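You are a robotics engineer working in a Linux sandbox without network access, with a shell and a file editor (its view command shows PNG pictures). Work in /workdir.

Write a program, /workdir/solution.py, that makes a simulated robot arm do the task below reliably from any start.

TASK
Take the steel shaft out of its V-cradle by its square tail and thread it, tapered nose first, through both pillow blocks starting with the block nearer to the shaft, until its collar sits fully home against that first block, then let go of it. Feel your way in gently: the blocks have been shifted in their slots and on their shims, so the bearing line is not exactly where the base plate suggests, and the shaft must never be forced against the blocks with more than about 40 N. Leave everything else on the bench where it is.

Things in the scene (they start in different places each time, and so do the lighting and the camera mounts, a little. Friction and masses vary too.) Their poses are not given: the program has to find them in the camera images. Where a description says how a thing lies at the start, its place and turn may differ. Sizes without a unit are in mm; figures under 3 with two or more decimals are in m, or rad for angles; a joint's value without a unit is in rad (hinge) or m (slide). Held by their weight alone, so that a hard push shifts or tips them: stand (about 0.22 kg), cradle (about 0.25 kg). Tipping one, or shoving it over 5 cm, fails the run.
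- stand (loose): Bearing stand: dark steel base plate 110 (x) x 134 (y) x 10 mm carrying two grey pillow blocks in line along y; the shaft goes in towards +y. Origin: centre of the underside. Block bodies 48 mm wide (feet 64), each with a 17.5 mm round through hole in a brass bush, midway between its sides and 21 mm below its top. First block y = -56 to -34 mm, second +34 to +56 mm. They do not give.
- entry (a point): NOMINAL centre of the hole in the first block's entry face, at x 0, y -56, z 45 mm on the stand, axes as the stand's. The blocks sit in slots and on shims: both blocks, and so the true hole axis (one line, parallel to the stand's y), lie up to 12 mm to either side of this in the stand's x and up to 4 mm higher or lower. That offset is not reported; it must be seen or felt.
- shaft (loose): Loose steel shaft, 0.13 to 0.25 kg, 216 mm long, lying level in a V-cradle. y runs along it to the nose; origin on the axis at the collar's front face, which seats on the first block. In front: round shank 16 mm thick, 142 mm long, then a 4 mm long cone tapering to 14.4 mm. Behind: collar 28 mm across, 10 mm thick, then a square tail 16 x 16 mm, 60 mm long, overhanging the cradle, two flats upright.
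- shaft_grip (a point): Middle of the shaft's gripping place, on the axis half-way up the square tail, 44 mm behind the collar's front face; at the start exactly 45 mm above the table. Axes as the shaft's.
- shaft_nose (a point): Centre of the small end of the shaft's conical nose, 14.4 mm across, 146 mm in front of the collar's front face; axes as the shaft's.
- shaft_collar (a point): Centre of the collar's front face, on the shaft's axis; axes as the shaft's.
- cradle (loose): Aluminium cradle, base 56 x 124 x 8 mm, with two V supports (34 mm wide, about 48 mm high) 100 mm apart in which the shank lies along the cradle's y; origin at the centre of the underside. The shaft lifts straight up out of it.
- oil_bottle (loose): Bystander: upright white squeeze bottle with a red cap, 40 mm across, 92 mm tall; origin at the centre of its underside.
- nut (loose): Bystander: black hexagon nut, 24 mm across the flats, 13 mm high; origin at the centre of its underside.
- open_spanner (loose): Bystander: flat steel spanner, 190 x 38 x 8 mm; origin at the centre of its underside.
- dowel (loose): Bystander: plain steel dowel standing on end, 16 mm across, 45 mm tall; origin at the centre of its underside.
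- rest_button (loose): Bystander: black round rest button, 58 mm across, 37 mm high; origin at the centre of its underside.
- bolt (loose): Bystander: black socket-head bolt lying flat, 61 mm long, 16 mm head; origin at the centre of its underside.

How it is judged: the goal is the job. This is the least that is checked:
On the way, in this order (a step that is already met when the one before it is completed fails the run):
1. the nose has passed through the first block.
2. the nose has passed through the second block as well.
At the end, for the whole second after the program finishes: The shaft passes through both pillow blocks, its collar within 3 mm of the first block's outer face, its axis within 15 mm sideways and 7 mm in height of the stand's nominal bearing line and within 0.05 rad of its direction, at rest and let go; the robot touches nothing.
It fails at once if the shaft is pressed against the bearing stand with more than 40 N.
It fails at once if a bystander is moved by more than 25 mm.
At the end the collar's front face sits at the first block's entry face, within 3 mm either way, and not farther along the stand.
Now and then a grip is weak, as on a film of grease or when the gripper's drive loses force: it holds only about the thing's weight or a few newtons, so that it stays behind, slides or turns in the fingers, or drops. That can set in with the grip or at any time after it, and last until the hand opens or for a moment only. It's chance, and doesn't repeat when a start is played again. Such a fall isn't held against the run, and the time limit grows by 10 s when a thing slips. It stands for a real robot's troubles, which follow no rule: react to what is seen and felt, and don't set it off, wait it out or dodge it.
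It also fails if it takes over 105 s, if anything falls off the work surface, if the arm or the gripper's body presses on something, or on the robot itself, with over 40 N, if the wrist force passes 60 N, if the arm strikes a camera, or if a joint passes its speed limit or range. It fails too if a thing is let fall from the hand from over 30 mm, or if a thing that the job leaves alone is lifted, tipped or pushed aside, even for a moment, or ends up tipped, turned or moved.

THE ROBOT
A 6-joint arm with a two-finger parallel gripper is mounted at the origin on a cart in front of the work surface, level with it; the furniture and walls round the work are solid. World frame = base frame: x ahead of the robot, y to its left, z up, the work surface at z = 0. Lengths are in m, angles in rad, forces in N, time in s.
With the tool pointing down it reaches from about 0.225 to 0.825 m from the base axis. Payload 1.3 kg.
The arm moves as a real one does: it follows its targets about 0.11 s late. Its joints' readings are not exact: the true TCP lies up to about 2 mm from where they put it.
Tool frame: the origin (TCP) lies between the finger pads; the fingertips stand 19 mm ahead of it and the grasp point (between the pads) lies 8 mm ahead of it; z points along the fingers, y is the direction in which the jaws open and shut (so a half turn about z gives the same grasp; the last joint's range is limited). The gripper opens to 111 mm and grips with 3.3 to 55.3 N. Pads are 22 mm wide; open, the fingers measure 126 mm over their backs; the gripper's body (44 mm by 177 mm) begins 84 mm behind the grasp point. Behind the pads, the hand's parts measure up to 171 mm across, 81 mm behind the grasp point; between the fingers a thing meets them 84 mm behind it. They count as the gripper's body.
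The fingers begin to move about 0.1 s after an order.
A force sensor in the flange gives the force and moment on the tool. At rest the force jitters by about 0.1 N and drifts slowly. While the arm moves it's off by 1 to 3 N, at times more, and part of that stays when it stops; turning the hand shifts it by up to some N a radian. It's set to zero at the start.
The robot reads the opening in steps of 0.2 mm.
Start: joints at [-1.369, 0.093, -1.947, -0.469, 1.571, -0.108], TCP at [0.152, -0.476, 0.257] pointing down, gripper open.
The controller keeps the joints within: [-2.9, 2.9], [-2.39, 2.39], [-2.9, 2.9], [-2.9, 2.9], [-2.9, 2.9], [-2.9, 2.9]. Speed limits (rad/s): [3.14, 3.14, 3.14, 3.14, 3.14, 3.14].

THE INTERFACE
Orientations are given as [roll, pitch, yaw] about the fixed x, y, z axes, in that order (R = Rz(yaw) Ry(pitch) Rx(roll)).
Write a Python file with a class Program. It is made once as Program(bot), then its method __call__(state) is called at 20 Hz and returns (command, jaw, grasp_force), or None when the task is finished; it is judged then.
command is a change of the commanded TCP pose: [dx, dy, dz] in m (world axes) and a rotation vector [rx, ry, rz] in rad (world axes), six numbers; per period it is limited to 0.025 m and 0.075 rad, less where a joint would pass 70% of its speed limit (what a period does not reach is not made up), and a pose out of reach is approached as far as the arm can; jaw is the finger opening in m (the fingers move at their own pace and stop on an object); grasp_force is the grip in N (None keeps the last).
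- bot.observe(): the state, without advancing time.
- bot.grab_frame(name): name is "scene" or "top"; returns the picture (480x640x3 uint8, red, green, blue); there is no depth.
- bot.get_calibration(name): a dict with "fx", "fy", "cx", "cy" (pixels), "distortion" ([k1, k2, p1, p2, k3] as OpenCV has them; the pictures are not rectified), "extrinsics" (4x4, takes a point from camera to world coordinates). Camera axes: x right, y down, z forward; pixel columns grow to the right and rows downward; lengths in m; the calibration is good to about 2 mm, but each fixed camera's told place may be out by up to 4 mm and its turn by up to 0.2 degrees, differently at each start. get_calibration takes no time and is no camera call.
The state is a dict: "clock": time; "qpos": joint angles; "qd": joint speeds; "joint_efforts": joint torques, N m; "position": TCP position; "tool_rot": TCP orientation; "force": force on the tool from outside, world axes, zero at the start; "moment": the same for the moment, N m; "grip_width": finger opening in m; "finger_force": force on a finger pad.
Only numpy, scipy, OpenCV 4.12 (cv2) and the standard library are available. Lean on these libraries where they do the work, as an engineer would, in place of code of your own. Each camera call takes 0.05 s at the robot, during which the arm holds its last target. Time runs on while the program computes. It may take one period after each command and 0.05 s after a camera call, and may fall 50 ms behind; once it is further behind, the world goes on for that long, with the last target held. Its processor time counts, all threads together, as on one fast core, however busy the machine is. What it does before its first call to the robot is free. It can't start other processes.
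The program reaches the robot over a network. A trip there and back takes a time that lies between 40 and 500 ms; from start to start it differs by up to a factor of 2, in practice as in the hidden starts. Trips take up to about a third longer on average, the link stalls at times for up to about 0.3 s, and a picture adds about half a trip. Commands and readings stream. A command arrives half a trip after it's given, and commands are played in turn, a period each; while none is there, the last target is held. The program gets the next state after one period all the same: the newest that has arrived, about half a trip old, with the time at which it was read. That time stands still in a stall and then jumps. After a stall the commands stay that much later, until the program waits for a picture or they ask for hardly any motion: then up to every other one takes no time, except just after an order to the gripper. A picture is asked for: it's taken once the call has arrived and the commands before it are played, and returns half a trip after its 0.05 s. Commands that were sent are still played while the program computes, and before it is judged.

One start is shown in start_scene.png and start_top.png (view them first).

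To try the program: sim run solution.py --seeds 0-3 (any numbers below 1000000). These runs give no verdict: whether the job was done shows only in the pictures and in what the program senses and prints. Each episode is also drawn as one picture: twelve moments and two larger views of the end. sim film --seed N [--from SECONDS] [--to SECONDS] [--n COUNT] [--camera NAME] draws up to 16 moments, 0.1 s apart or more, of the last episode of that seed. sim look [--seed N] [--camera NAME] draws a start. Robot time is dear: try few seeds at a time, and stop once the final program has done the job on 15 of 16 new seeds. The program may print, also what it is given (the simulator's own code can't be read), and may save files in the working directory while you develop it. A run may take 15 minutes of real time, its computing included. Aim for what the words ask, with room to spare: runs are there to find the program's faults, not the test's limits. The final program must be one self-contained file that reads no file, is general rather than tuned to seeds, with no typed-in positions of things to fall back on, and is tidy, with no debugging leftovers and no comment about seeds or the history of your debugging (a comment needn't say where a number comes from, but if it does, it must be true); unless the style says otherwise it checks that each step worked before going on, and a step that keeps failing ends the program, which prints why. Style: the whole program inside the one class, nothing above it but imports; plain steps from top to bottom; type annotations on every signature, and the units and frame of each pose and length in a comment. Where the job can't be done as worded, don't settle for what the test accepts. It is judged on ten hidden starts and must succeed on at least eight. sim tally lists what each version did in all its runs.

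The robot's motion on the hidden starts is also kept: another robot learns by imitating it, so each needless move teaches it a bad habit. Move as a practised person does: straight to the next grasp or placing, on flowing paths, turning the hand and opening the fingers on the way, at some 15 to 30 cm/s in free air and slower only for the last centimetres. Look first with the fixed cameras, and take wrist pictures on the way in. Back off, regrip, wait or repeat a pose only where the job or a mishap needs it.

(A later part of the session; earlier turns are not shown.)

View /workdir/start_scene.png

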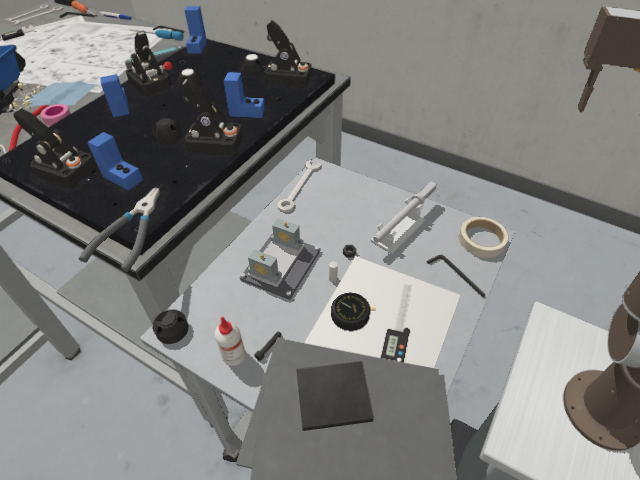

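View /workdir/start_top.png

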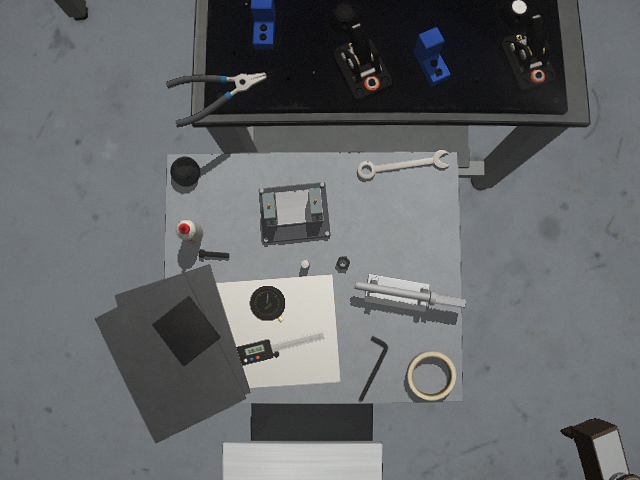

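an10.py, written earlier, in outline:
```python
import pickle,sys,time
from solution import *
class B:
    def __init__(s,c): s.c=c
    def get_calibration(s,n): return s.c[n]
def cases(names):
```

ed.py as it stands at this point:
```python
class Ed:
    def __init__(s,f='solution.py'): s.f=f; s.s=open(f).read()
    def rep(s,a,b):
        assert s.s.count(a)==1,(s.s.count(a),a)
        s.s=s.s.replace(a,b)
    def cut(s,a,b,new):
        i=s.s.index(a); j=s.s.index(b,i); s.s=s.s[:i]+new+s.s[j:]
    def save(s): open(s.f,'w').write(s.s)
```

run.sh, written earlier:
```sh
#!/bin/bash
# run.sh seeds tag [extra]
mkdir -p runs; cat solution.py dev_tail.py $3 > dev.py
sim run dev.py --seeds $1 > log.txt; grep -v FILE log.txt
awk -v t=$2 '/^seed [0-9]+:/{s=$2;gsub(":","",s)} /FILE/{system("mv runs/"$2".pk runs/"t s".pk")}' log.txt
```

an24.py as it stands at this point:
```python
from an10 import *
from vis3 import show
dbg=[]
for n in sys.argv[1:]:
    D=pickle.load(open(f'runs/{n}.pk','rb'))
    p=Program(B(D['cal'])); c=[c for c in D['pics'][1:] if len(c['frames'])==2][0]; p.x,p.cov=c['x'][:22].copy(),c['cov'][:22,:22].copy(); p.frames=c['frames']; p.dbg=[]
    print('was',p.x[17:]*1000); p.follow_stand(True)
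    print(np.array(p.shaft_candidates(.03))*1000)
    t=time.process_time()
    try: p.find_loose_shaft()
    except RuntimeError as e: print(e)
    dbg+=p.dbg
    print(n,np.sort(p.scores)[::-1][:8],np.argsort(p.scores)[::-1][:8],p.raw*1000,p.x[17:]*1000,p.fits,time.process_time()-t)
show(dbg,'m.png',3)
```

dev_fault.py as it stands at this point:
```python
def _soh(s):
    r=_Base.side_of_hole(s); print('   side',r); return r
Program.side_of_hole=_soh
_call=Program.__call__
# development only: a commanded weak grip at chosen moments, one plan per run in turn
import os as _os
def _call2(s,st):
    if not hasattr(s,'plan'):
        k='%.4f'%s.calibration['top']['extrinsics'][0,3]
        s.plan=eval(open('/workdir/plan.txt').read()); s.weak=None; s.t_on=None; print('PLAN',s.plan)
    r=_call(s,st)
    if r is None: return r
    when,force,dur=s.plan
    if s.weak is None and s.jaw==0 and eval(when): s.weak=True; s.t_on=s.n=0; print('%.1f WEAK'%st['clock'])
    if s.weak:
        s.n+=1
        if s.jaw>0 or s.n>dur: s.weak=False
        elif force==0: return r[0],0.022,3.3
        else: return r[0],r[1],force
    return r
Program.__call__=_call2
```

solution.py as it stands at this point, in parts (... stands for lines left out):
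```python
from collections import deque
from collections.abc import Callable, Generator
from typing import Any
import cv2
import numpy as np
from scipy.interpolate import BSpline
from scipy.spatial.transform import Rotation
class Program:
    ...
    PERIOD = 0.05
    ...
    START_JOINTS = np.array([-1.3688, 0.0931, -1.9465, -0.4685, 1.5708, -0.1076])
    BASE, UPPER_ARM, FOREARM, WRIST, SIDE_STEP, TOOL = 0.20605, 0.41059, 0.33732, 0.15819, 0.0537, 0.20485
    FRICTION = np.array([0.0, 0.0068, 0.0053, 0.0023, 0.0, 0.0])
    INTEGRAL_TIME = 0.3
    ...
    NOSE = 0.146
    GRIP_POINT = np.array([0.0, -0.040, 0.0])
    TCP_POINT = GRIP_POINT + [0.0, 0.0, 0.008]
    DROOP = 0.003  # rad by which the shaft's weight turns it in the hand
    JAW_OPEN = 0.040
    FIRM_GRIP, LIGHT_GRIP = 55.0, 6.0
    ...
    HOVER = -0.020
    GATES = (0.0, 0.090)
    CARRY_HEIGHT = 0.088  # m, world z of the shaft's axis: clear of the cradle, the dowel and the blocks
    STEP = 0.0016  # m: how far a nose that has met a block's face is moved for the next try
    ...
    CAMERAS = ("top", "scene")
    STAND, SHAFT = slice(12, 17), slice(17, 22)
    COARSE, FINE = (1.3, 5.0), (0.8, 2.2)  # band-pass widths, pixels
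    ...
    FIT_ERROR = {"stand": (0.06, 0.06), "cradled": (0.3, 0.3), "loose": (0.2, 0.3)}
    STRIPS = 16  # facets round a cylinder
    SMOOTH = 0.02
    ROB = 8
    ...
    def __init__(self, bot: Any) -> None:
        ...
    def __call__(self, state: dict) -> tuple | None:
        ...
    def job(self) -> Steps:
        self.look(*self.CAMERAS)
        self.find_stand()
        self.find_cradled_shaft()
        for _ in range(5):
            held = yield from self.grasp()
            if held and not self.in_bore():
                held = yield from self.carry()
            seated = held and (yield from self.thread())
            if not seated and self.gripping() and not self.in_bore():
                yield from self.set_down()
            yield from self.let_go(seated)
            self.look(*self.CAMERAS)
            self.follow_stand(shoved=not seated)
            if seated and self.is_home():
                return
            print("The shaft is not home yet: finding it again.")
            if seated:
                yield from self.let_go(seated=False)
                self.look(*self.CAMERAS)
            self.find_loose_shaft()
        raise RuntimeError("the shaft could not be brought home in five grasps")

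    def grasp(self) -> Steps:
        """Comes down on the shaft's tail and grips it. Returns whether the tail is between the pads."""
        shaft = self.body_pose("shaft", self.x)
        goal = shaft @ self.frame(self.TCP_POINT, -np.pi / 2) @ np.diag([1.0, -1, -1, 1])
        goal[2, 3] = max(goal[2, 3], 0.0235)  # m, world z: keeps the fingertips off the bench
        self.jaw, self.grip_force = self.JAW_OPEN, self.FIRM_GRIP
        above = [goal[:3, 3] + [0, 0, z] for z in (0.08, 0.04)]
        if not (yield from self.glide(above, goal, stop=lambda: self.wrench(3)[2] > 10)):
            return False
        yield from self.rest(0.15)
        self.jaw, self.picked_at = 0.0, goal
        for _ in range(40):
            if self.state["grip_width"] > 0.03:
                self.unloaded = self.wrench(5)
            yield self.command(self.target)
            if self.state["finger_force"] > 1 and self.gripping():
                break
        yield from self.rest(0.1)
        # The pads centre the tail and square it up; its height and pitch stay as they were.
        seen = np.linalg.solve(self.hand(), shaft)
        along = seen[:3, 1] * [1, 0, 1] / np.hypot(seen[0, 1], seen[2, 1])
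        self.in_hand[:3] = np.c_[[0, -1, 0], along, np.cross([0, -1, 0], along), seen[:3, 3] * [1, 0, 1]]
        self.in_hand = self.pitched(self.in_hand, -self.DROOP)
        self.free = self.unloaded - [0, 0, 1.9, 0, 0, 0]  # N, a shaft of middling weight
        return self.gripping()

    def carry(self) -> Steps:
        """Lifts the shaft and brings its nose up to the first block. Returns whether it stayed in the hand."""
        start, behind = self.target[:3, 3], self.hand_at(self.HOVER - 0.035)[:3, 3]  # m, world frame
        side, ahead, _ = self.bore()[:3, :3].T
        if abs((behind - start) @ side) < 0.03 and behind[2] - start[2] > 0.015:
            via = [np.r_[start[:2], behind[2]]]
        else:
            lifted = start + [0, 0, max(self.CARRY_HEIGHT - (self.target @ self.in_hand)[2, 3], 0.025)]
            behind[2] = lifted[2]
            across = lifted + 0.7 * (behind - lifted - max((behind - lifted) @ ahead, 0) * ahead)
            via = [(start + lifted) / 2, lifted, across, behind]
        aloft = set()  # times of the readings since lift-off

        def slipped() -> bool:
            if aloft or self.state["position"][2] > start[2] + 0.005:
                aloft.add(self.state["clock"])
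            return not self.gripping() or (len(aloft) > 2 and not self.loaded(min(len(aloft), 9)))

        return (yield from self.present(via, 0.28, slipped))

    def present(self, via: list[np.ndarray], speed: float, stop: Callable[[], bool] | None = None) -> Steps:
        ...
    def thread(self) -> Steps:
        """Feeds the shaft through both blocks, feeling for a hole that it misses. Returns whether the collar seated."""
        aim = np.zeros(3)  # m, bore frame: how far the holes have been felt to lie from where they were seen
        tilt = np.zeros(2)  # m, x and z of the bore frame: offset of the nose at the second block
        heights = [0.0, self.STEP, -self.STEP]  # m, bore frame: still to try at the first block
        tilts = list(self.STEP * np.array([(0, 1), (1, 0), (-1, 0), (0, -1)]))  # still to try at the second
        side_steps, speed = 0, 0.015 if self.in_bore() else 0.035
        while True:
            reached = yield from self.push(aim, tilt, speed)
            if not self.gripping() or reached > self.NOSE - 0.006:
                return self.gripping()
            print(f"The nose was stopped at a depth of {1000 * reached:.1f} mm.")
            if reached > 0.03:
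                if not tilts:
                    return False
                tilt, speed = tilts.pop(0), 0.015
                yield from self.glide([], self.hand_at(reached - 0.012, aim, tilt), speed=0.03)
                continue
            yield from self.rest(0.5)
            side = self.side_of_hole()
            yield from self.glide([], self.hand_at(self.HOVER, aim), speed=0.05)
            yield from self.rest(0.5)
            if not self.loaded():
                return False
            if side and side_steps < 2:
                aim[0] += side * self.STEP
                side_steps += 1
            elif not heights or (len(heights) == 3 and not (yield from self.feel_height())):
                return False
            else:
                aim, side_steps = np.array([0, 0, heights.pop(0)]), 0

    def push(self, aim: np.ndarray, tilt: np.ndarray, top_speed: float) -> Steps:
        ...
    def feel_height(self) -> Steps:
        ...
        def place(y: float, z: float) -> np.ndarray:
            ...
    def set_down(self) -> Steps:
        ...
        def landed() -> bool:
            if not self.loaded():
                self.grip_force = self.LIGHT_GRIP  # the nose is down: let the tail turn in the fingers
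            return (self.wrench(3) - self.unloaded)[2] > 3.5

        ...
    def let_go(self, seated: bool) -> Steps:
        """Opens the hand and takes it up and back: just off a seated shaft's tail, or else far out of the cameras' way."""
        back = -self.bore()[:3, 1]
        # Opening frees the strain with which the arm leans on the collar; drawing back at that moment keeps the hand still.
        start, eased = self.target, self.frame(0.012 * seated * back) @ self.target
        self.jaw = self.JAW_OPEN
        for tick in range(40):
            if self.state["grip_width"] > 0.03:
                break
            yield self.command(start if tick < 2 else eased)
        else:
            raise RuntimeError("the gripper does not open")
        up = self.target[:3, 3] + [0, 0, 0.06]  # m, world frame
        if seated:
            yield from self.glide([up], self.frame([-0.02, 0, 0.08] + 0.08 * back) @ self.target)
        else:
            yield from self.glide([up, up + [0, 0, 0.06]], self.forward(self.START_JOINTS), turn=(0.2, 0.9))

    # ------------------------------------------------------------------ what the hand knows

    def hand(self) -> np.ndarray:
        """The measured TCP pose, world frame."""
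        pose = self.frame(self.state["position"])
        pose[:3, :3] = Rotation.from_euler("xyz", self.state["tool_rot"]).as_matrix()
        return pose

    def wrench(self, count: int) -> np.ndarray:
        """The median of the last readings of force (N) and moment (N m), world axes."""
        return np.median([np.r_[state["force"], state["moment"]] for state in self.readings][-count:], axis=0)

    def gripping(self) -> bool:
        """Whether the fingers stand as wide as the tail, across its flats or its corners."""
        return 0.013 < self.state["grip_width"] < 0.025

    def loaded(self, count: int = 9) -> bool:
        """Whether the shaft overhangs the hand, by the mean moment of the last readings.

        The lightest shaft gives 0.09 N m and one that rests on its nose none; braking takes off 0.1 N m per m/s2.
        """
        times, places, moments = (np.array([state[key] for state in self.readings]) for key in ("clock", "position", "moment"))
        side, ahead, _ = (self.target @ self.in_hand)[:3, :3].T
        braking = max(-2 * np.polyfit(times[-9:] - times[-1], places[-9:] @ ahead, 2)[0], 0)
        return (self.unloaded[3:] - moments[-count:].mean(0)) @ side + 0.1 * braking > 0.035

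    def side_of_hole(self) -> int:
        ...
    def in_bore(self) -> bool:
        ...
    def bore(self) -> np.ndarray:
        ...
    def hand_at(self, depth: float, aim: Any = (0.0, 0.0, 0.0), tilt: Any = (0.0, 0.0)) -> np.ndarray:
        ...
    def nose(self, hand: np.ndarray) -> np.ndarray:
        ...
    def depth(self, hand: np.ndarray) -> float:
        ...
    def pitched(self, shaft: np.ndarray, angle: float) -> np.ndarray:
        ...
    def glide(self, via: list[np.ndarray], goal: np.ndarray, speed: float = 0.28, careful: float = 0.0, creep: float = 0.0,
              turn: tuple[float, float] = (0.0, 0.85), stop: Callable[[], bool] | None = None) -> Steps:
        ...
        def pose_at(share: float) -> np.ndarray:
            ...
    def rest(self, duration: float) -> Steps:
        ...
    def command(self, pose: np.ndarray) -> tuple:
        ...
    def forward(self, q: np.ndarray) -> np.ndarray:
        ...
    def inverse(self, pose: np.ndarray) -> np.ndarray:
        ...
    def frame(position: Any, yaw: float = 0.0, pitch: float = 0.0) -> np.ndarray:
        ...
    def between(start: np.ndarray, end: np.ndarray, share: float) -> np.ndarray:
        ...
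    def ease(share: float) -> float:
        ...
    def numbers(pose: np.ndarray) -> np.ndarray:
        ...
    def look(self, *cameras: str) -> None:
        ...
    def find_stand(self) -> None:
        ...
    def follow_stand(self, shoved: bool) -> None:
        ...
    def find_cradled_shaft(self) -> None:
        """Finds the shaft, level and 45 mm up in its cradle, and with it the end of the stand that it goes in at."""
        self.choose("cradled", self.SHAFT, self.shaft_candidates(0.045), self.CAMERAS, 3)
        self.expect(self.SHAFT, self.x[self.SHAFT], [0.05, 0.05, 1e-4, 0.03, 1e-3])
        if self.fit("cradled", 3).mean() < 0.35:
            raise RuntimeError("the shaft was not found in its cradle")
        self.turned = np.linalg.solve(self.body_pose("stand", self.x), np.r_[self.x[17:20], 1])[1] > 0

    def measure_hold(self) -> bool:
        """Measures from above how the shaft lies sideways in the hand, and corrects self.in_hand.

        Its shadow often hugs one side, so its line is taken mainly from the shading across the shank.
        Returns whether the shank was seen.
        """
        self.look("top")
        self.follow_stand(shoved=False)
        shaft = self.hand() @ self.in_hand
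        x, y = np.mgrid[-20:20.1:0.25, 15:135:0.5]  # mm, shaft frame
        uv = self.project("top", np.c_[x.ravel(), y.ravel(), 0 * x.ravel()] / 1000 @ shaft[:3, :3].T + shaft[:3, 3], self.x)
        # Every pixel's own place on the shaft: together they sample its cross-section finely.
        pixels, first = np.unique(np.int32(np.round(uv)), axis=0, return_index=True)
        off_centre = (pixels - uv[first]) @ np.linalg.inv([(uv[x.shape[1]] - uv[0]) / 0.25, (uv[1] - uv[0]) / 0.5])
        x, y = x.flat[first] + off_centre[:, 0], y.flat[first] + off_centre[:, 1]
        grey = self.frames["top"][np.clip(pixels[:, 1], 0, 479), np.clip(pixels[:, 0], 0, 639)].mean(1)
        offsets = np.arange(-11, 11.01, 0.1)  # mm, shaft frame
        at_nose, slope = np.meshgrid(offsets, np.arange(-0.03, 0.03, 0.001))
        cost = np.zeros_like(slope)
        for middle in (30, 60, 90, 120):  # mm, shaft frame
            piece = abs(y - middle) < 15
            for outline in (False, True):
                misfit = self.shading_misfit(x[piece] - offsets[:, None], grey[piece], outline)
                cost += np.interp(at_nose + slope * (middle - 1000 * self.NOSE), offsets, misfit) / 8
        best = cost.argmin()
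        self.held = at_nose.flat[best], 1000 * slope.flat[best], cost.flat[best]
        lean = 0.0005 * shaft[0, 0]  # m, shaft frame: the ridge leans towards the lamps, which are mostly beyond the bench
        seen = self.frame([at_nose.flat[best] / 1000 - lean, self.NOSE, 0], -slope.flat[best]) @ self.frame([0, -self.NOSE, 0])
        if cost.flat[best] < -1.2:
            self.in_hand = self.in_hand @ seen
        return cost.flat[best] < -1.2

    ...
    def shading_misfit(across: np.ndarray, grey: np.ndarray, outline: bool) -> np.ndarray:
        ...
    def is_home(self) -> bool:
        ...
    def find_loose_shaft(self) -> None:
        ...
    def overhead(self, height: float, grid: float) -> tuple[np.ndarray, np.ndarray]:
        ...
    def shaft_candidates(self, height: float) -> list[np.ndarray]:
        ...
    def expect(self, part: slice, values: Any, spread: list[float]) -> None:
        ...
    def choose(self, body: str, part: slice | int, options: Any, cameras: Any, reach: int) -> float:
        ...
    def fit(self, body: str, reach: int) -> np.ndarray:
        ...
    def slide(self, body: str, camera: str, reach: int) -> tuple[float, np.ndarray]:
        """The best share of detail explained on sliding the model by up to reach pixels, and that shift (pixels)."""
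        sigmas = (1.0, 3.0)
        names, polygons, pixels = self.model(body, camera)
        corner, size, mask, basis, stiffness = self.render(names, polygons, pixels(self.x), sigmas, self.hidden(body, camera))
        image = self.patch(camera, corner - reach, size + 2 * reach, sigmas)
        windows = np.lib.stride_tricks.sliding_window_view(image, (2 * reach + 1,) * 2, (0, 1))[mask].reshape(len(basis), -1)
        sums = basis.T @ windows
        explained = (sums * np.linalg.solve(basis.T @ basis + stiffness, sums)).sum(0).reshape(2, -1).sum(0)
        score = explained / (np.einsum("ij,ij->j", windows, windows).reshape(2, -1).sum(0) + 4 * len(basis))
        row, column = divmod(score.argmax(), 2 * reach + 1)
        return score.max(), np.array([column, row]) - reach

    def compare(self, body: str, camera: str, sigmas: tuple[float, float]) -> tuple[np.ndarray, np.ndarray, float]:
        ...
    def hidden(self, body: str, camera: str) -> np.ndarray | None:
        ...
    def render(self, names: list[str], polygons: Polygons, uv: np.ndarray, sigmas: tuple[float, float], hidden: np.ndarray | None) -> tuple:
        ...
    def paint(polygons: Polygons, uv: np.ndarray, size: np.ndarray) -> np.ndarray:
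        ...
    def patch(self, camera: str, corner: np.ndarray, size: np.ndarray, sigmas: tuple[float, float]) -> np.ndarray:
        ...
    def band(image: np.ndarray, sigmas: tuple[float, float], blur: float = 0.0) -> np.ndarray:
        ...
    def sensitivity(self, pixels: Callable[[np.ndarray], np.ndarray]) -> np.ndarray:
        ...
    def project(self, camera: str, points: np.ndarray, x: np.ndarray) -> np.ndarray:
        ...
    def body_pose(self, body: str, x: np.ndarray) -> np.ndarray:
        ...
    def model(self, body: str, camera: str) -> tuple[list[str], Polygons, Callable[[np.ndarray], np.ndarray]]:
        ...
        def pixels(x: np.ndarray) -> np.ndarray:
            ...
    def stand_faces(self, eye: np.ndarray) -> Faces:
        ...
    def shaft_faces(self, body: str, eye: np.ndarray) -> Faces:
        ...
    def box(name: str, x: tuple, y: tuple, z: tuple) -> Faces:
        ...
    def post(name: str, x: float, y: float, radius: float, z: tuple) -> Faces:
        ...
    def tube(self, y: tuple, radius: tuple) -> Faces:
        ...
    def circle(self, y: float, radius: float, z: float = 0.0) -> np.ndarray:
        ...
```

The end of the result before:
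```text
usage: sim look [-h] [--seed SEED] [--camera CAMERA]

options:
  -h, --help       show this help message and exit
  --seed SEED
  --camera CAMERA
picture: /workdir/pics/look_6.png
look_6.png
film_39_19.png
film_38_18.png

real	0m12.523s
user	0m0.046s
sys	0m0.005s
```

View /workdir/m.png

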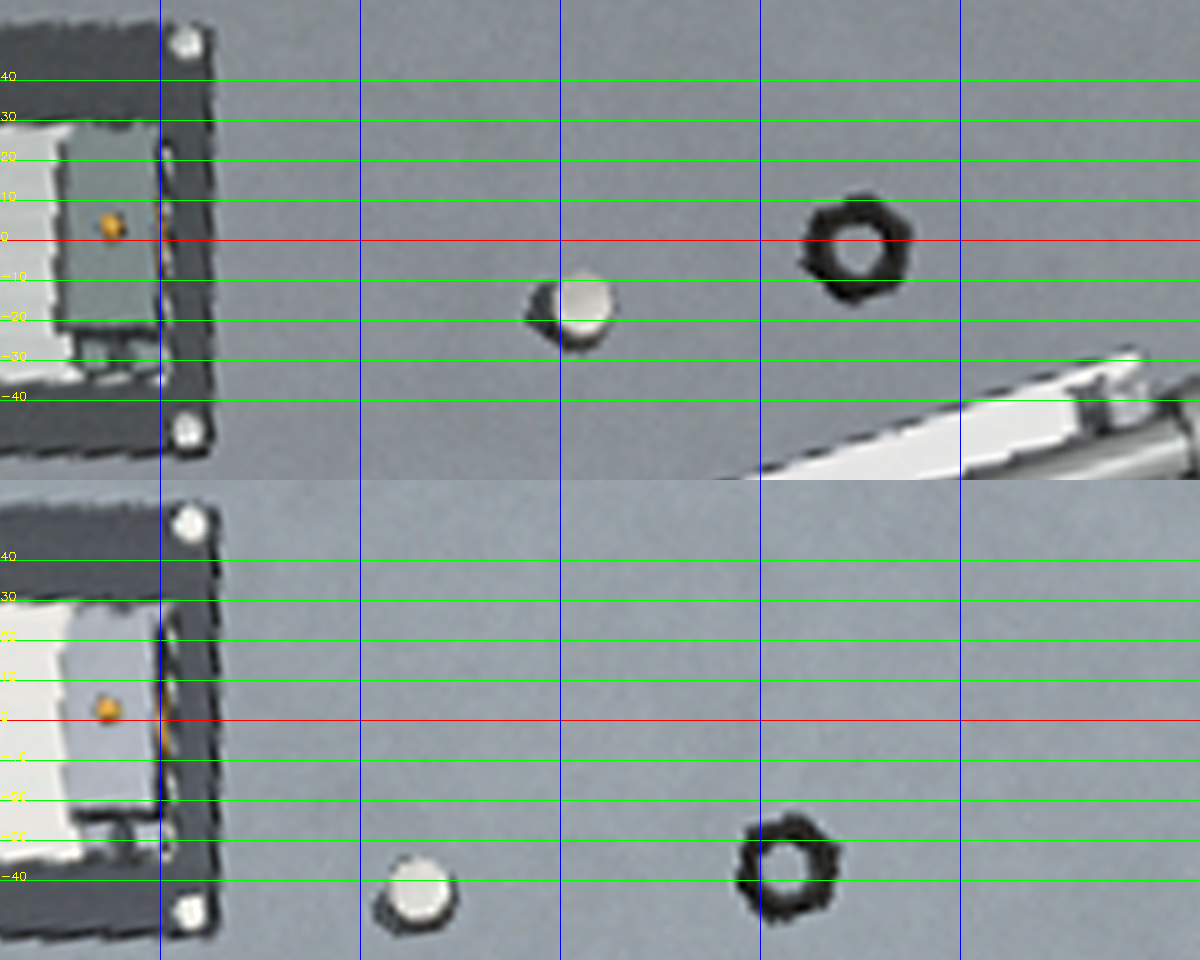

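```bash
cd /workdir && nproc; mkdir -p looks; for s in $(seq 100 179); do f=$(sim look --seed $s --camera top | awk '/picture/{print $2}'); mv $f looks/t$s.png; done; ls looks | wc -l; python3 -c "
import cv2; print(cv2.imread('looks/t100.png').shape)"
```

```text
4
80
(480, 640, 3)
```

```bash
cd /workdir && export OMP_NUM_THREADS=1 OPENBLAS_NUM_THREADS=1 && cat > an26.py <<'E'
from an10 import *
D=pickle.load(open('runs/d16.pk','rb')); ims=[]; out={}
for s in range(100,180):
    p=Program(B(D['cal'])); bgr=cv2.imread(f'looks/t{s}.png'); p.frames={'top':bgr[...,::-1].copy()}
    p.fit=lambda *a:np.ones(2); p.find_stand()
    rows=p.sensitivity(p.model("stand","top")[2]).mean(1)[12:14]; p.x[12:14]+=np.linalg.solve(rows.T,p.slide("stand","top",6)[1])
    for sg in [p.COARSE]*2+[p.FINE]*3:
        I,pu,fit=p.compare('stand','top',sg); k=slice(12,16); p.x[k]+=np.linalg.solve(I[k,k],pu[k])
    out[s]=p.x.copy(); Bo=p.bore()
    X,Y=np.meshgrid(np.arange(40,-90,-1.),np.arange(30,-290,-1.),indexing='ij')
    P=np.dstack([X/1000,Y/1000,0*X,1+0*X])@Bo.T; P[...,2]=.045
    im=cv2.remap(bgr,np.float32(p.project('top',P[...,:3],p.x)),None,cv2.INTER_CUBIC)
    for x in (-16,16): cv2.line(im,(30,40-x),(260,40-x),(0,0,255))
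    cv2.putText(im,'%d %.2f'%(s,fit),(240,12),0,.4,(0,255,255)); im[-1]=0; im[:,-1]=0; ims.append(im)
ims+=[im*0]*4
cv2.imwrite('m.png',np.vstack([np.hstack(ims[i:i+6]) for i in range(0,84,6)])); pickle.dump(out,open('looks/x.pk','wb'))
X=np.array(list(out.values()))[:,12:16]*1000; print(X.min(0),X.max(0))
E
python3 an26.py
```

View /workdir/m.png

```text
[ 564.21  -47.27 -200.89  -12.39] [656.32 132.56 203.57  12.18]
```

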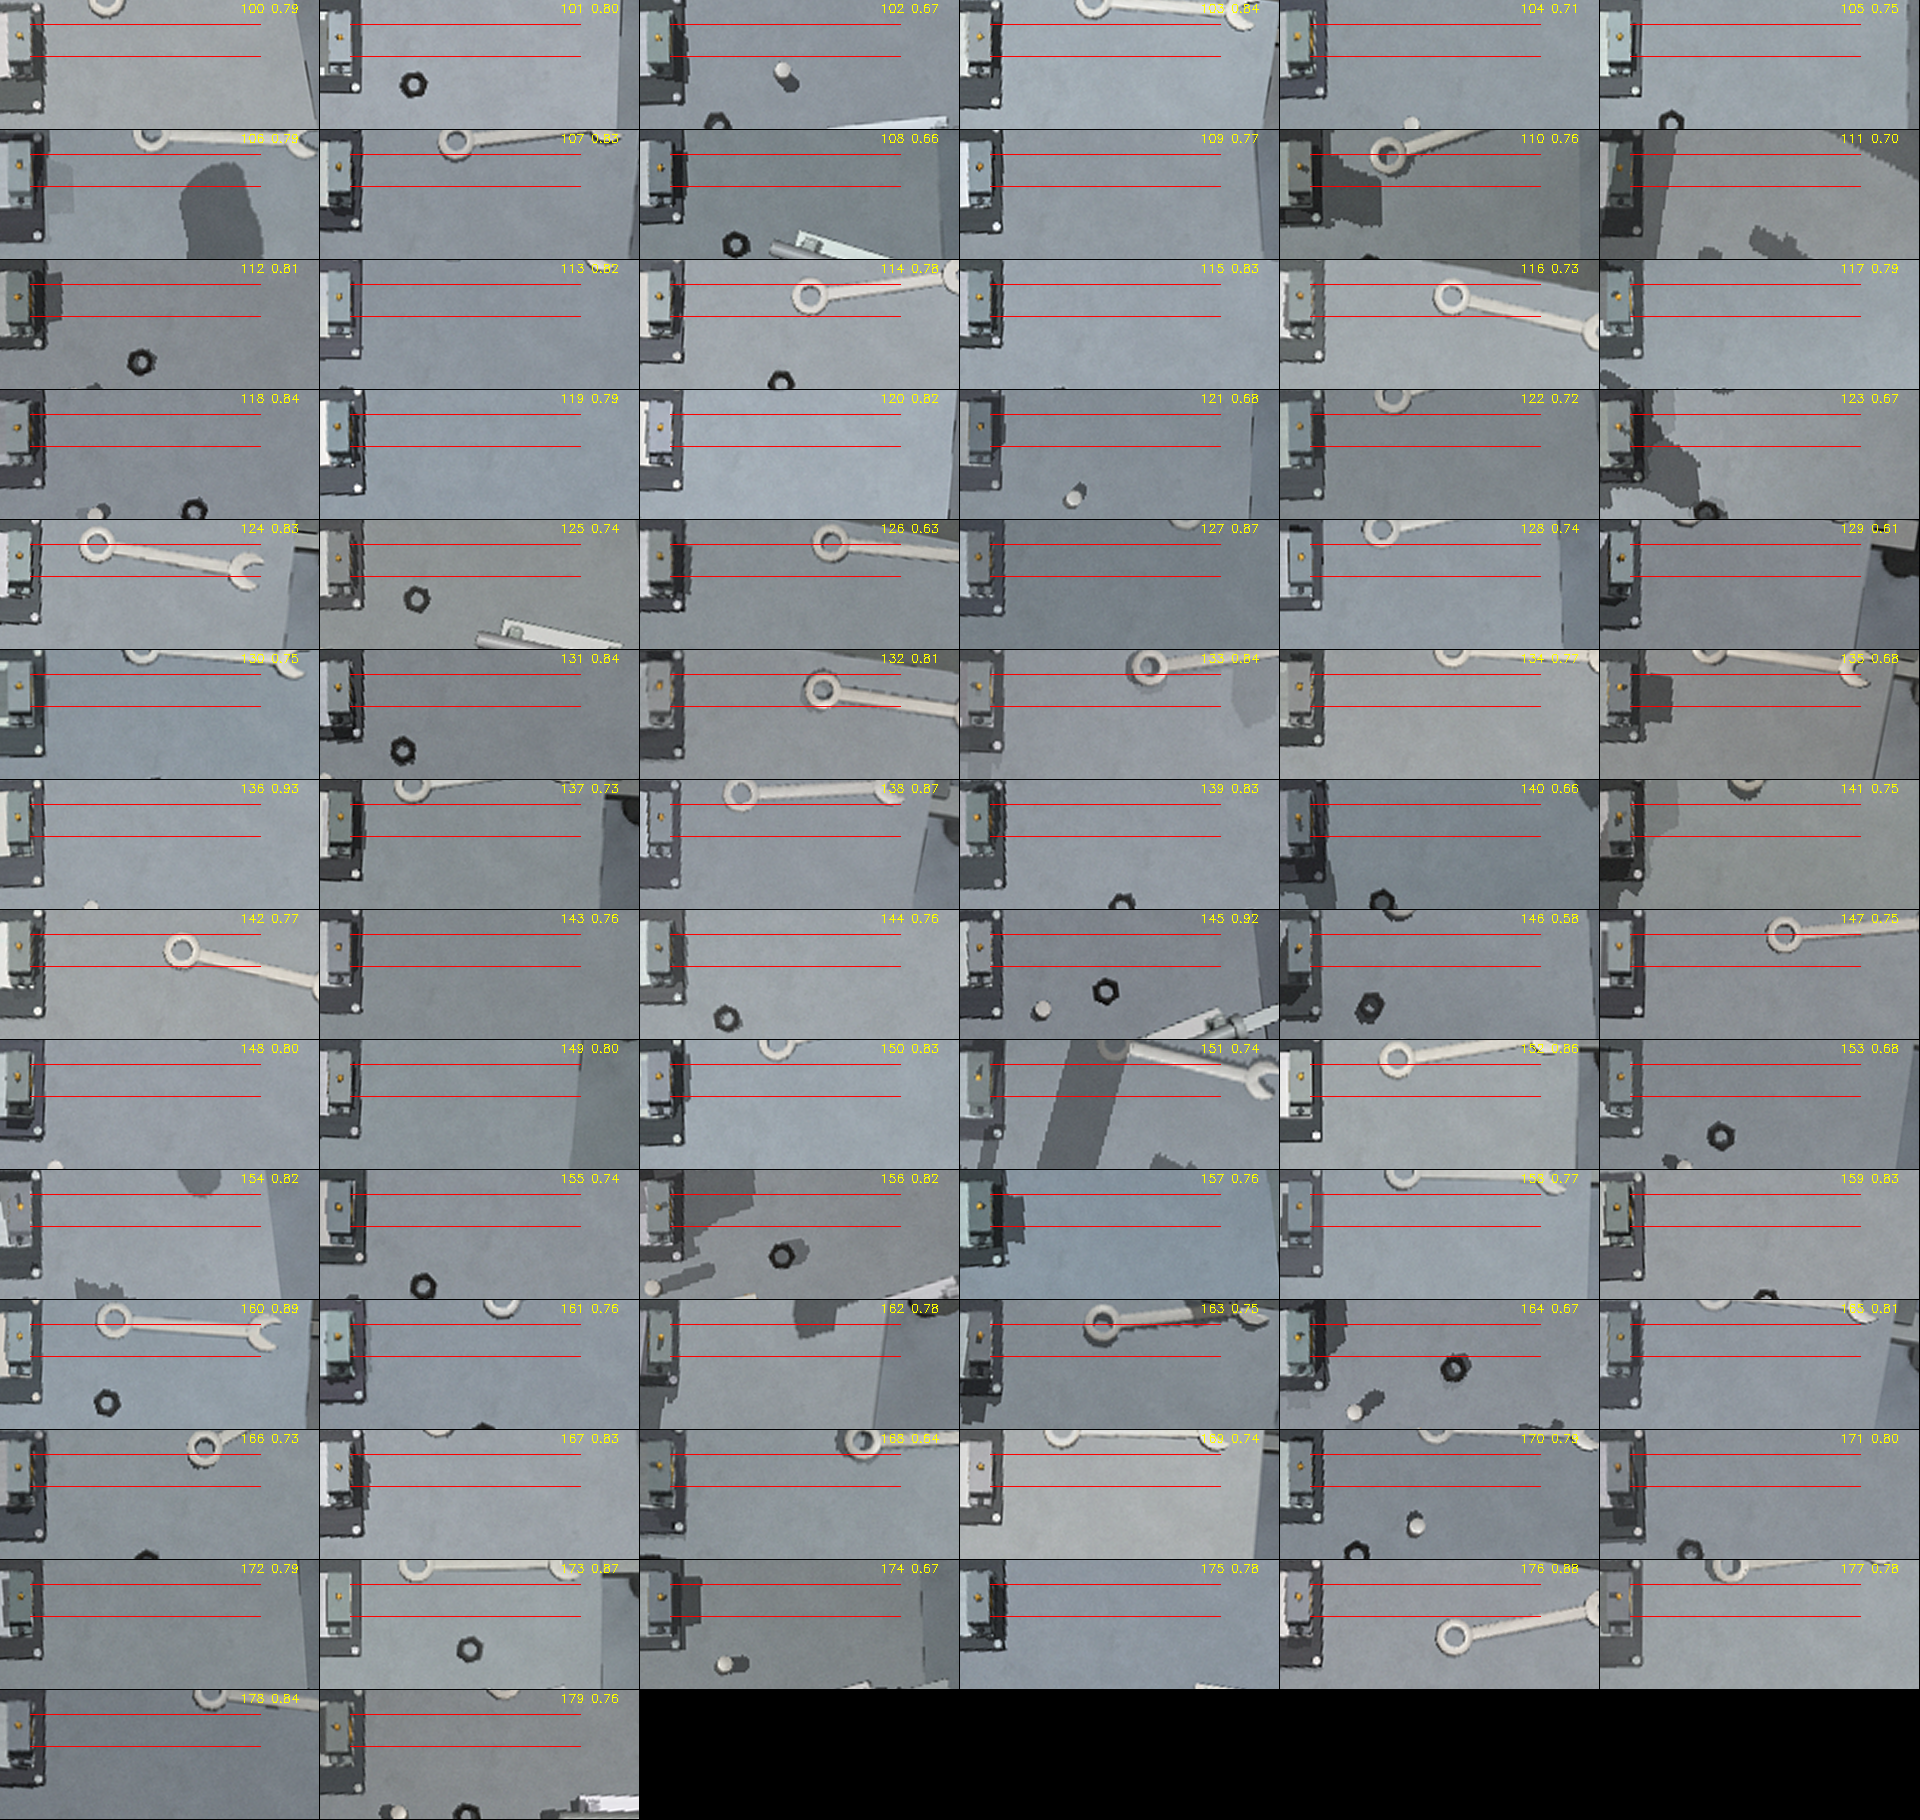

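```bash
cd /workdir && export OMP_NUM_THREADS=1 OPENBLAS_NUM_THREADS=1 && python3 - <<'E'
from ed import Ed
e=Ed()
e.rep('''        self.find_cradled_shaft()
        for _''','''        self.find_cradled_shaft()
        self.check_way_in()
        for _''')
e.cut('        yield from self.rest(0.15)\n','        # The pads centre','''        yield from self.rest(0.15)
        self.picked_at = goal
        for _ in range(3):
            yield from self.close_hand()
            if self.firm() or not self.gripping():
                break
            print("The grip is weak: gripping again.")
            yield from self.open_hand()
''')
e.rep('''        return self.gripping()

    def carry(''','''        return self.firm()

    def carry(''')
e.cut('        if abs((behind - start) @ side)','        aloft = set()','''        # Rising a little backwards makes a nose that stays behind drag in a way that cannot be taken for weight.
        lifted = start - 0.007 * (self.target @ self.in_hand)[:3, 1]  # m, world frame
        if abs((behind - start) @ side) < 0.03 and behind[2] - start[2] > 0.015:
            via = [np.r_[lifted[:2], behind[2]]]
        else:
            lifted[2] = behind[2] = start[2] + max(self.CARRY_HEIGHT - (self.target @ self.in_hand)[2, 3], 0.025)
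            across = lifted + 0.7 * (behind - lifted - max((behind - lifted) @ ahead, 0) * ahead)
            via = [(start + lifted) / 2, lifted, across, behind]
''')
e.rep('return not self.gripping() or (len(aloft) > 2 and not self.loaded(min(len(aloft), 9)))','return not self.firm() or (len(aloft) > 2 and not self.loaded(min(len(aloft), 9)))')
e.rep('''        return (self.unloaded[3:] - moments[-count:].mean(0)) @ side + 0.1 * braking > 0.035''','''        return self.firm() and (self.unloaded[3:] - moments[-count:].mean(0)) @ side + 0.1 * braking > 0.035''')
e.rep('''    def loaded(self''','''    def firm(self) -> bool:
        """Whether the fingers press on the tail about as hard as they should."""
        return self.gripping() and self.state["finger_force"] > self.FIRM_GRIP / 2

    def loaded(self''')
e.rep('return (self.wrench(3) - self.unloaded)[2] > 3.5','return (self.wrench(3) - self.unloaded)[2] > (10.0 if self.firm() else 3.5)')
e.cut('        back = -self.bore()[:3, 1]\n','        up = self.target[:3, 3] + [0, 0, 0.06]','''        back = -self.bore()[:3, 1]
        # Opening frees the strain with which the arm leans on the collar; drawing back at that moment keeps the hand still.
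        yield from self.open_hand(0.012 * seated * back)
''')
e.rep('''    # ------------------------------------------------------------------ what the hand knows
''','''    def close_hand(self) -> Steps:
        """Closes the fingers until they grip firmly or have had time to, noting the empty hand's load on the way."""
        self.jaw, touching = 0.0, 0
        for _ in range(40):
            if self.state["grip_width"] > 0.03:
                self.unloaded = self.wrench(5)
            yield self.command(self.target)
            touching += self.state["finger_force"] > 1
            if touching > (2 if self.firm() else 9):
                return

    def open_hand(self, shift: Any = (0.0, 0.0, 0.0)) -> Steps:
        """Opens the fingers, and moves the TCP by shift (m, world frame) just as they leave the tail."""
        self.jaw, start = self.JAW_OPEN, self.target
        for tick in range(40):
            if self.state["grip_width"] > 0.03:
                return
            yield self.command(start if tick < 2 else self.frame(shift) @ start)
        raise RuntimeError("the gripper does not open")

    # ------------------------------------------------------------------ what the hand knows
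''')
e.rep('''    def measure_hold(self)''','''    def check_way_in(self) -> None:
        """Stops if the dowel stands where the collar and the fingers must pass: it is as tall as the bore is high."""
        if (r:=self.dowel(0.021))[0] > 15:
            raise RuntimeError("the dowel stands on the bearing line, so the shaft cannot go in without knocking it over")

    def dowel(self, width):
        x, y = np.mgrid[-35:36, -230:-5] / 1000  # m, bore frame
        points = np.dstack([x, y, 0 * x, 1 + 0 * x]) @ self.bore()[:3].T
        points[..., 2] = 0.045
        grey = np.float32(cv2.cvtColor(self.frames["top"], cv2.COLOR_RGB2GRAY))
        image = cv2.remap(grey, np.float32(self.project("top", points, self.x)), None, cv2.INTER_LINEAR)
        # Its top is a disc that is brighter all over than the bench and than everything on a ring round it.
        radius = np.hypot(*np.mgrid[-13:14, -13:14])
        disc, ring = cv2.erode(image, np.uint8(radius < 5)), cv2.dilate(image, np.uint8(abs(radius - 12) < 1))
        contrast = (disc - np.maximum(ring, np.median(image)))[abs(x) < width]
        return contrast.max(), contrast.argmax()

    def measure_hold(self)''')
e.rep('''.reshape(2, -1).sum(0) + 4 * len(basis))''','''.reshape(2, -1).sum(0) + 4 * mask.size)''')
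e.save()
s=open('solution.py').read().replace('np.mgrid[-35:36, -230:-5]','np.mgrid[-170:36, -230:80]'); open('wide.py','w').write(s)
E
python3 an24.py f18 f19; cat > an27.py <<'E'
from an10 import *
import wide
D=pickle.load(open('runs/d16.pk','rb')); X=pickle.load(open('looks/x.pk','rb')); a=[];b=[]
for s in X:
    for cls,o,w in((Program,a,.021),(wide.Program,b,1)):
        p=cls(B(D['cal'])); p.frames={'top':cv2.imread(f'looks/t{s}.png')[...,::-1].copy()}; p.x=X[s]; o.append(p.dowel(w)[0])
print('corridor',np.sort(a).round(0)); print('wide',np.sort(b).round(0))
for n in ['f19','c12','c1','c8','d17','c14']:
    D=pickle.load(open(f'runs/{n}.pk','rb')); p=Program(B(D['cal'])); p.x=D['pics'][1]['x'][:22]; p.frames=D['pics'][0]['frames']; print(n,p.dowel(.021))
E
python3 an27.py
```

View /workdir/m.png

```text
was [ 417.94 -279.28   44.99 -570.09   -0.04]
[[  423.24  -275.26    30.    -531.59     0.  ]
 [  720.    -127.      30.   -3141.59     0.  ]
 [  498.22  -160.64    30.    2565.       0.  ]]
f18 [0.49 0.48 0.48 0.46 0.46 0.44 0.43 0.43] [15 20 14  8  1  9 24  0] [ 421.9  -276.22   45.87 -550.46   69.31] [ 421.82 -275.84   45.86 -547.05   68.99] [0.68 0.34] 3.170780909
was [ 506.43 -261.8    45.    145.94   -0.02]
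[[  576.91  -195.68    30.    -351.59     0.  ]
 [  713.42  -260.35    30.      90.       0.  ]
 [  464.08    92.85    30.   -3051.59     0.  ]]
f19 [0.69 0.67 0.67 0.63 0.61 0.6  0.57 0.57] [ 2  7  0 12  6 13  3 18] [ 576.3  -193.99   25.   -361.39 -124.44] [ 576.44 -193.6    25.   -362.17 -124.48] [0.75 0.65] 3.0931068579999996
corridor [-3. -3. -3. -3. -3. -3. -3. -3. -3. -3. -3. -3. -3. -3. -2. -2. -2. -2. -2. -2. -2. -2. -2. -2. -2. -2. -2. -2. -2. -2. -2. -2. -2. -2. -2. -2. -2. -2. -2. -2. -2. -2. -2. -2. -2. -2. -2. -2. -2. -2. -2. -2. -2. -2.
 -2. -2. -2. -2. -2. -2. -2. -2. -2. -2. -2. -2. -2. -2. -2. -2. -2. -2. -2. -1. -1. -1. -1. -1. -1. -1.]
wide [-2. -1. -1. -1. -1. -1. -1. -1.  1.  5. 24. 26. 26. 29. 29. 31. 32. 32. 33. 33. 34. 35. 35. 35. 35. 36. 36. 36. 36. 37. 37. 37. 38. 38. 38. 38. 38. 39. 39. 39. 39. 39. 40. 40. 40. 41. 41. 41. 41. 41. 42. 42. 42. 42.
 42. 42. 42. 44. 44. 44. 44. 44. 44. 44. 45. 45. 45. 46. 46. 46. 47. 47. 47. 47. 48. 49. 51. 52. 53. 54.]
f19 (np.float32(35.913086), np.int64(798))
c12 (np.float32(-2.321289), np.int64(1682))
c1 (np.float32(-1.6660156), np.int64(9000))
c8 (np.float32(-2.6972656), np.int64(8907))
d17 (np.float32(-1.8310547), np.int64(1204))
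c14 (np.float32(-1.9511719), np.int64(8381))
```

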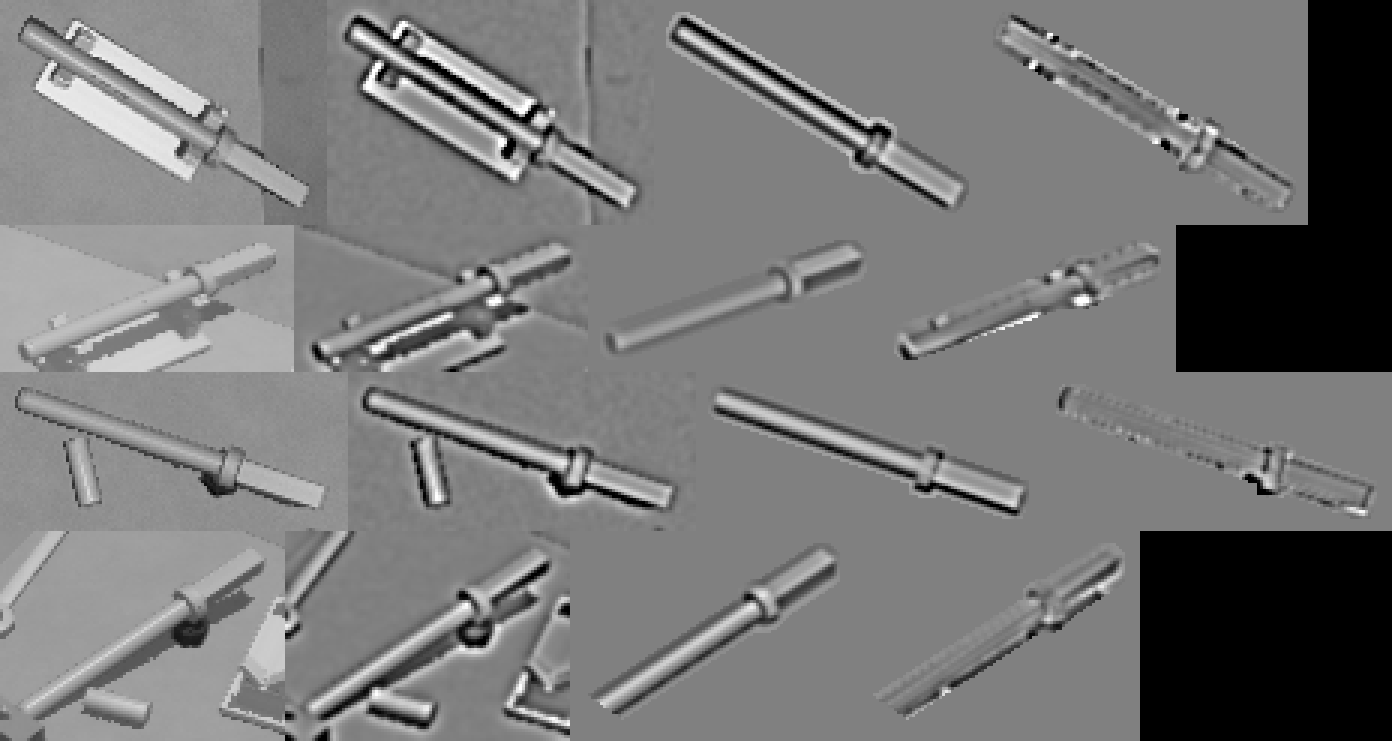

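```bash
cd /workdir && export OMP_NUM_THREADS=1 OPENBLAS_NUM_THREADS=1 && python3 - <<'E'
from ed import Ed
e=Ed()
e.cut('        if (r:=self.dowel','        x, y = np.mgrid[-35:36','')
e.cut('        contrast = (disc','    def measure_hold','''        if (disc - np.maximum(ring, np.median(image)))[abs(x) < 0.019].max() > 15:
            raise RuntimeError("the dowel stands on the bearing line, so the shaft cannot go in without knocking it over")

''')
e.save()
e=Ed('dev_fault.py')
e.rep("    r=_call(s,st)\n","    if s.plan[3] and st['finger_force']>1 and s.weak is not None and (s.weak or s.n<s.plan[2]+14 and s.plan[2]<999): st=dict(st,finger_force=s.grip_force)\n    if s.weak is False and s.plan[2]<999: s.n+=1\n    r=_call(s,st)\n")
e.rep("when,force,dur=s.plan","when,force,dur,hide=s.plan")
e.save()
E
t(){ echo "$2" > plan.txt; ./run.sh $1 f dev_fault.py | grep -v -e drawn -e '1 run'; }
t 20 '("True",3.3,9999,1)'
t 21 '("s.tag==\"push\" and s.depth(s.target)>.012",3.3,9999,1)'
t 22 '("s.tag==\"push\" and s.depth(s.target)>-.014",3.3,3,1)'
t 23 '("s.tag==\"present\" and np.linalg.norm((s.target-s.picked_at)[:2,3])>.09",0,8,0)'
```

```text
seed 20: ran (78.78 s, 4.96 s of it while the program computed)
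  peaks (forces smoothed over 0.04 s; joint_speed as a share of its limit): {'wrist_N': 6.73, 'joint_speed': 0.47}
  printed:
    PLAN ('True', 3.3, 9999, 1)
    3.7 WEAK
    4.3 close_hand -> None
    4.3 grasp -> True
    5.2 present -> False
    5.2 carry -> False
    6.9 set_down -> None
    7.3 open_hand -> None
    9.9 let_go -> None
    The shaft is not home yet: finding it again.
       loose [ 422.35 -281.48   45.34 -349.12    6.43] [ 422.25 -281.7    45.   -350.32    0.07] [0.46 0.63]
    15.1 close_hand -> None
    15.1 grasp -> True
       held [-1.2  -9.   -1.24] True
    18.9 present -> True
    18.9 carry -> True
    30.0 push -> 145.92
    30.0 thread -> True
    30.7 open_hand -> None
    32.1 let_go -> None
       home False [0.14 0.13 0.13 0.12 0.11 0.14 0.19 0.18]
    The shaft is not home yet: finding it again.
    33.0 open_hand -> None
    36.3 let_go -> None
       loose [597.54 -53.17  40.62  14.98   4.56] [597.56 -53.39  42.37   7.13   0.  ] [0.74 0.66]
    42.2 close_hand -> None
    42.2 grasp -> True
    43.6 push -> 145.29
    43.6 thread -> True
    44.1 open_hand -> None
    45.6 let_go -> None
       home False [0.13 0.12 0.13 0.13 0.12 0.14 0.19 0.2 ]
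    The shaft is not home yet: finding it again.
    46.3 open_hand -> None
    49.6 let_go -> None
       loose [597.28 -53.31  41.08  21.4    4.3 ] [596.94 -53.58  42.44   7.06   0.  ] [0.75 0.71]
    55.3 close_hand -> None
    55.3 grasp -> True
    56.5 push -> 145.24
    56.5 thread -> True
    57.0 open_hand -> None
    58.5 let_go -> None
       home False [0.15 0.14 0.14 0.13 0.13 0.15 0.2  0.19]
    The shaft is not home yet: finding it again.
    59.2 open_hand -> None
    62.5 let_go -> None
       loose [598.85 -53.3   40.53   9.88   0.16] [598.07 -53.47  42.52   7.32   0.  ] [0.73 0.72]
    68.2 close_hand -> None
    68.2 grasp -> True
    69.7 push -> 145.48
    69.7 thread -> True
    70.2 open_hand -> None
    71.6 let_go -> None
       home False [0.14 0.14 0.14 0.13 0.12 0.15 0.2  0.2 ]
    The shaft is not home yet: finding it again.
    72.3 open_hand -> None
    75.7 let_go -> None
       loose [597.74 -53.58  41.43  11.37   8.48] [597.9  -53.68  42.6    7.34   0.  ] [0.77 0.72]
    Stopped: the shaft could not be brought home in five grasps
seed 21: ran (46.76 s, 2.07 s of it while the program computed)
  peaks (forces smoothed over 0.04 s; joint_speed as a share of its limit): {'wrist_N': 7.47, 'joint_speed': 0.34}
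  printed:
    PLAN ('s.tag=="push" and s.depth(s.target)>.012', 3.3, 9999, 1)
    4.4 close_hand -> None
    4.4 grasp -> True
       held [ 3.5  -7.   -2.56] True
    8.2 present -> True
    8.2 carry -> True
    11.7 WEAK
    15.1 push -> 88.58
    The nose was stopped at a depth of 88.6 mm.
    17.6 push -> 88.8
    The nose was stopped at a depth of 88.8 mm.
    20.1 push -> 89.4
    The nose was stopped at a depth of 89.4 mm.
    22.6 push -> 90.03
    The nose was stopped at a depth of 90.0 mm.
    25.0 push -> 90.41
    The nose was stopped at a depth of 90.4 mm.
    25.0 thread -> False
    25.5 open_hand -> None
    29.1 let_go -> None
    The shaft is not home yet: finding it again.
       loose [ 620.61  -61.82   41.53 -155.99  117.37] [ 621.17  -61.93   42.8  -155.84  117.33] [0.75 0.84]
    35.0 close_hand -> None
    35.0 grasp -> True
    35.9 push -> 89.3
    The nose was stopped at a depth of 89.3 mm.
    42.7 push -> 144.7
    42.7 thread -> True
    43.2 open_hand -> None
    44.6 let_go -> None
       home True [0.47 0.44 0.4  0.38 0.36 0.34 0.33 0.33]
seed 22: ran (42.52 s, 2.07 s of it while the program computed)
  peaks (forces smoothed over 0.04 s; joint_speed as a share of its limit): {'wrist_N': 10.13, 'joint_speed': 0.27}
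  printed:
    PLAN ('s.tag=="push" and s.depth(s.target)>-.014', 3.3, 3, 1)
    4.4 close_hand -> None
    4.4 grasp -> True
       held [-0.7  5.  -3.5] True
    8.3 present -> True
    8.3 carry -> True
    9.1 WEAK
    11.7 push -> -4.72
    The nose was stopped at a depth of -4.7 mm.
       side -1
    13.5 push -> -20.84
    The nose was stopped at a depth of -20.8 mm.
       side 0
    14.8 thread -> False
    16.2 set_down -> None
    16.6 open_hand -> None
    20.0 let_go -> None
    The shaft is not home yet: finding it again.
       loose [ 654.92 -242.63   13.31   70.88  -38.13] [ 654.89 -242.79   13.99   70.08  -42.02] [0.88 0.77]
    25.6 close_hand -> None
    25.6 grasp -> True
       held [-2.7  -3.   -3.43] True
    28.2 present -> True
    28.2 carry -> True
    38.6 push -> 146.02
    38.6 thread -> True
    39.1 open_hand -> None
    40.5 let_go -> None
       home True [0.7  0.66 0.61 0.59 0.56 0.55 0.54 0.53]
seed 23: ran (71.98 s, 4.4 s of it while the program computed)
  peaks (forces smoothed over 0.04 s; joint_speed as a share of its limit): {'wrist_N': 17.21, 'joint_speed': 0.43}
  printed:
    PLAN ('s.tag=="present" and np.linalg.norm((s.target-s.picked_at)[:2,3])>.09', 0, 8, 0)
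    4.6 close_hand -> None
    4.6 grasp -> True
    4.8 present -> False
    4.8 carry -> False
    5.2 set_down -> None
    5.7 open_hand -> None
    8.4 let_go -> None
    The shaft is not home yet: finding it again.
       loose [ 468.53 -260.43   46.07   74.01  132.68] [ 468.48 -260.62   46.06   73.24  132.59] [0.66 0.32]
    14.8 close_hand -> None
    14.8 grasp -> True
    16.0 WEAK
    16.3 present -> False
    16.3 carry -> False
    18.6 set_down -> None
    19.1 open_hand -> None
    22.3 let_go -> None
    The shaft is not home yet: finding it again.
       loose [ 570.13 -226.48   15.72  -14.09  -32.74] [ 570.32 -226.86   14.    -17.01  -41.98] [0.83 0.68]
    27.8 close_hand -> None
    27.8 grasp -> True
       held [ 1.9  0.  -3. ] True
    30.9 present -> True
    30.9 carry -> True
    33.9 push -> -0.26
    The nose was stopped at a depth of -0.3 mm.
       side -1
    38.7 push -> -0.09
    The nose was stopped at a depth of -0.1 mm.
       side 0
       held [ 0.5  0.  -2.9] True
    48.2 present -> True
    48.2 feel_height -> True
    51.3 push -> -0.18
    The nose was stopped at a depth of -0.2 mm.
       side -1
    56.0 push -> 0.37
    The nose was stopped at a depth of 0.4 mm.
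       side 0
    67.9 push -> 145.23
    67.9 thread -> True
    68.4 open_hand -> None
    69.9 let_go -> None
       home True [0.46 0.46 0.43 0.41 0.37 0.34 0.33 0.32]
```

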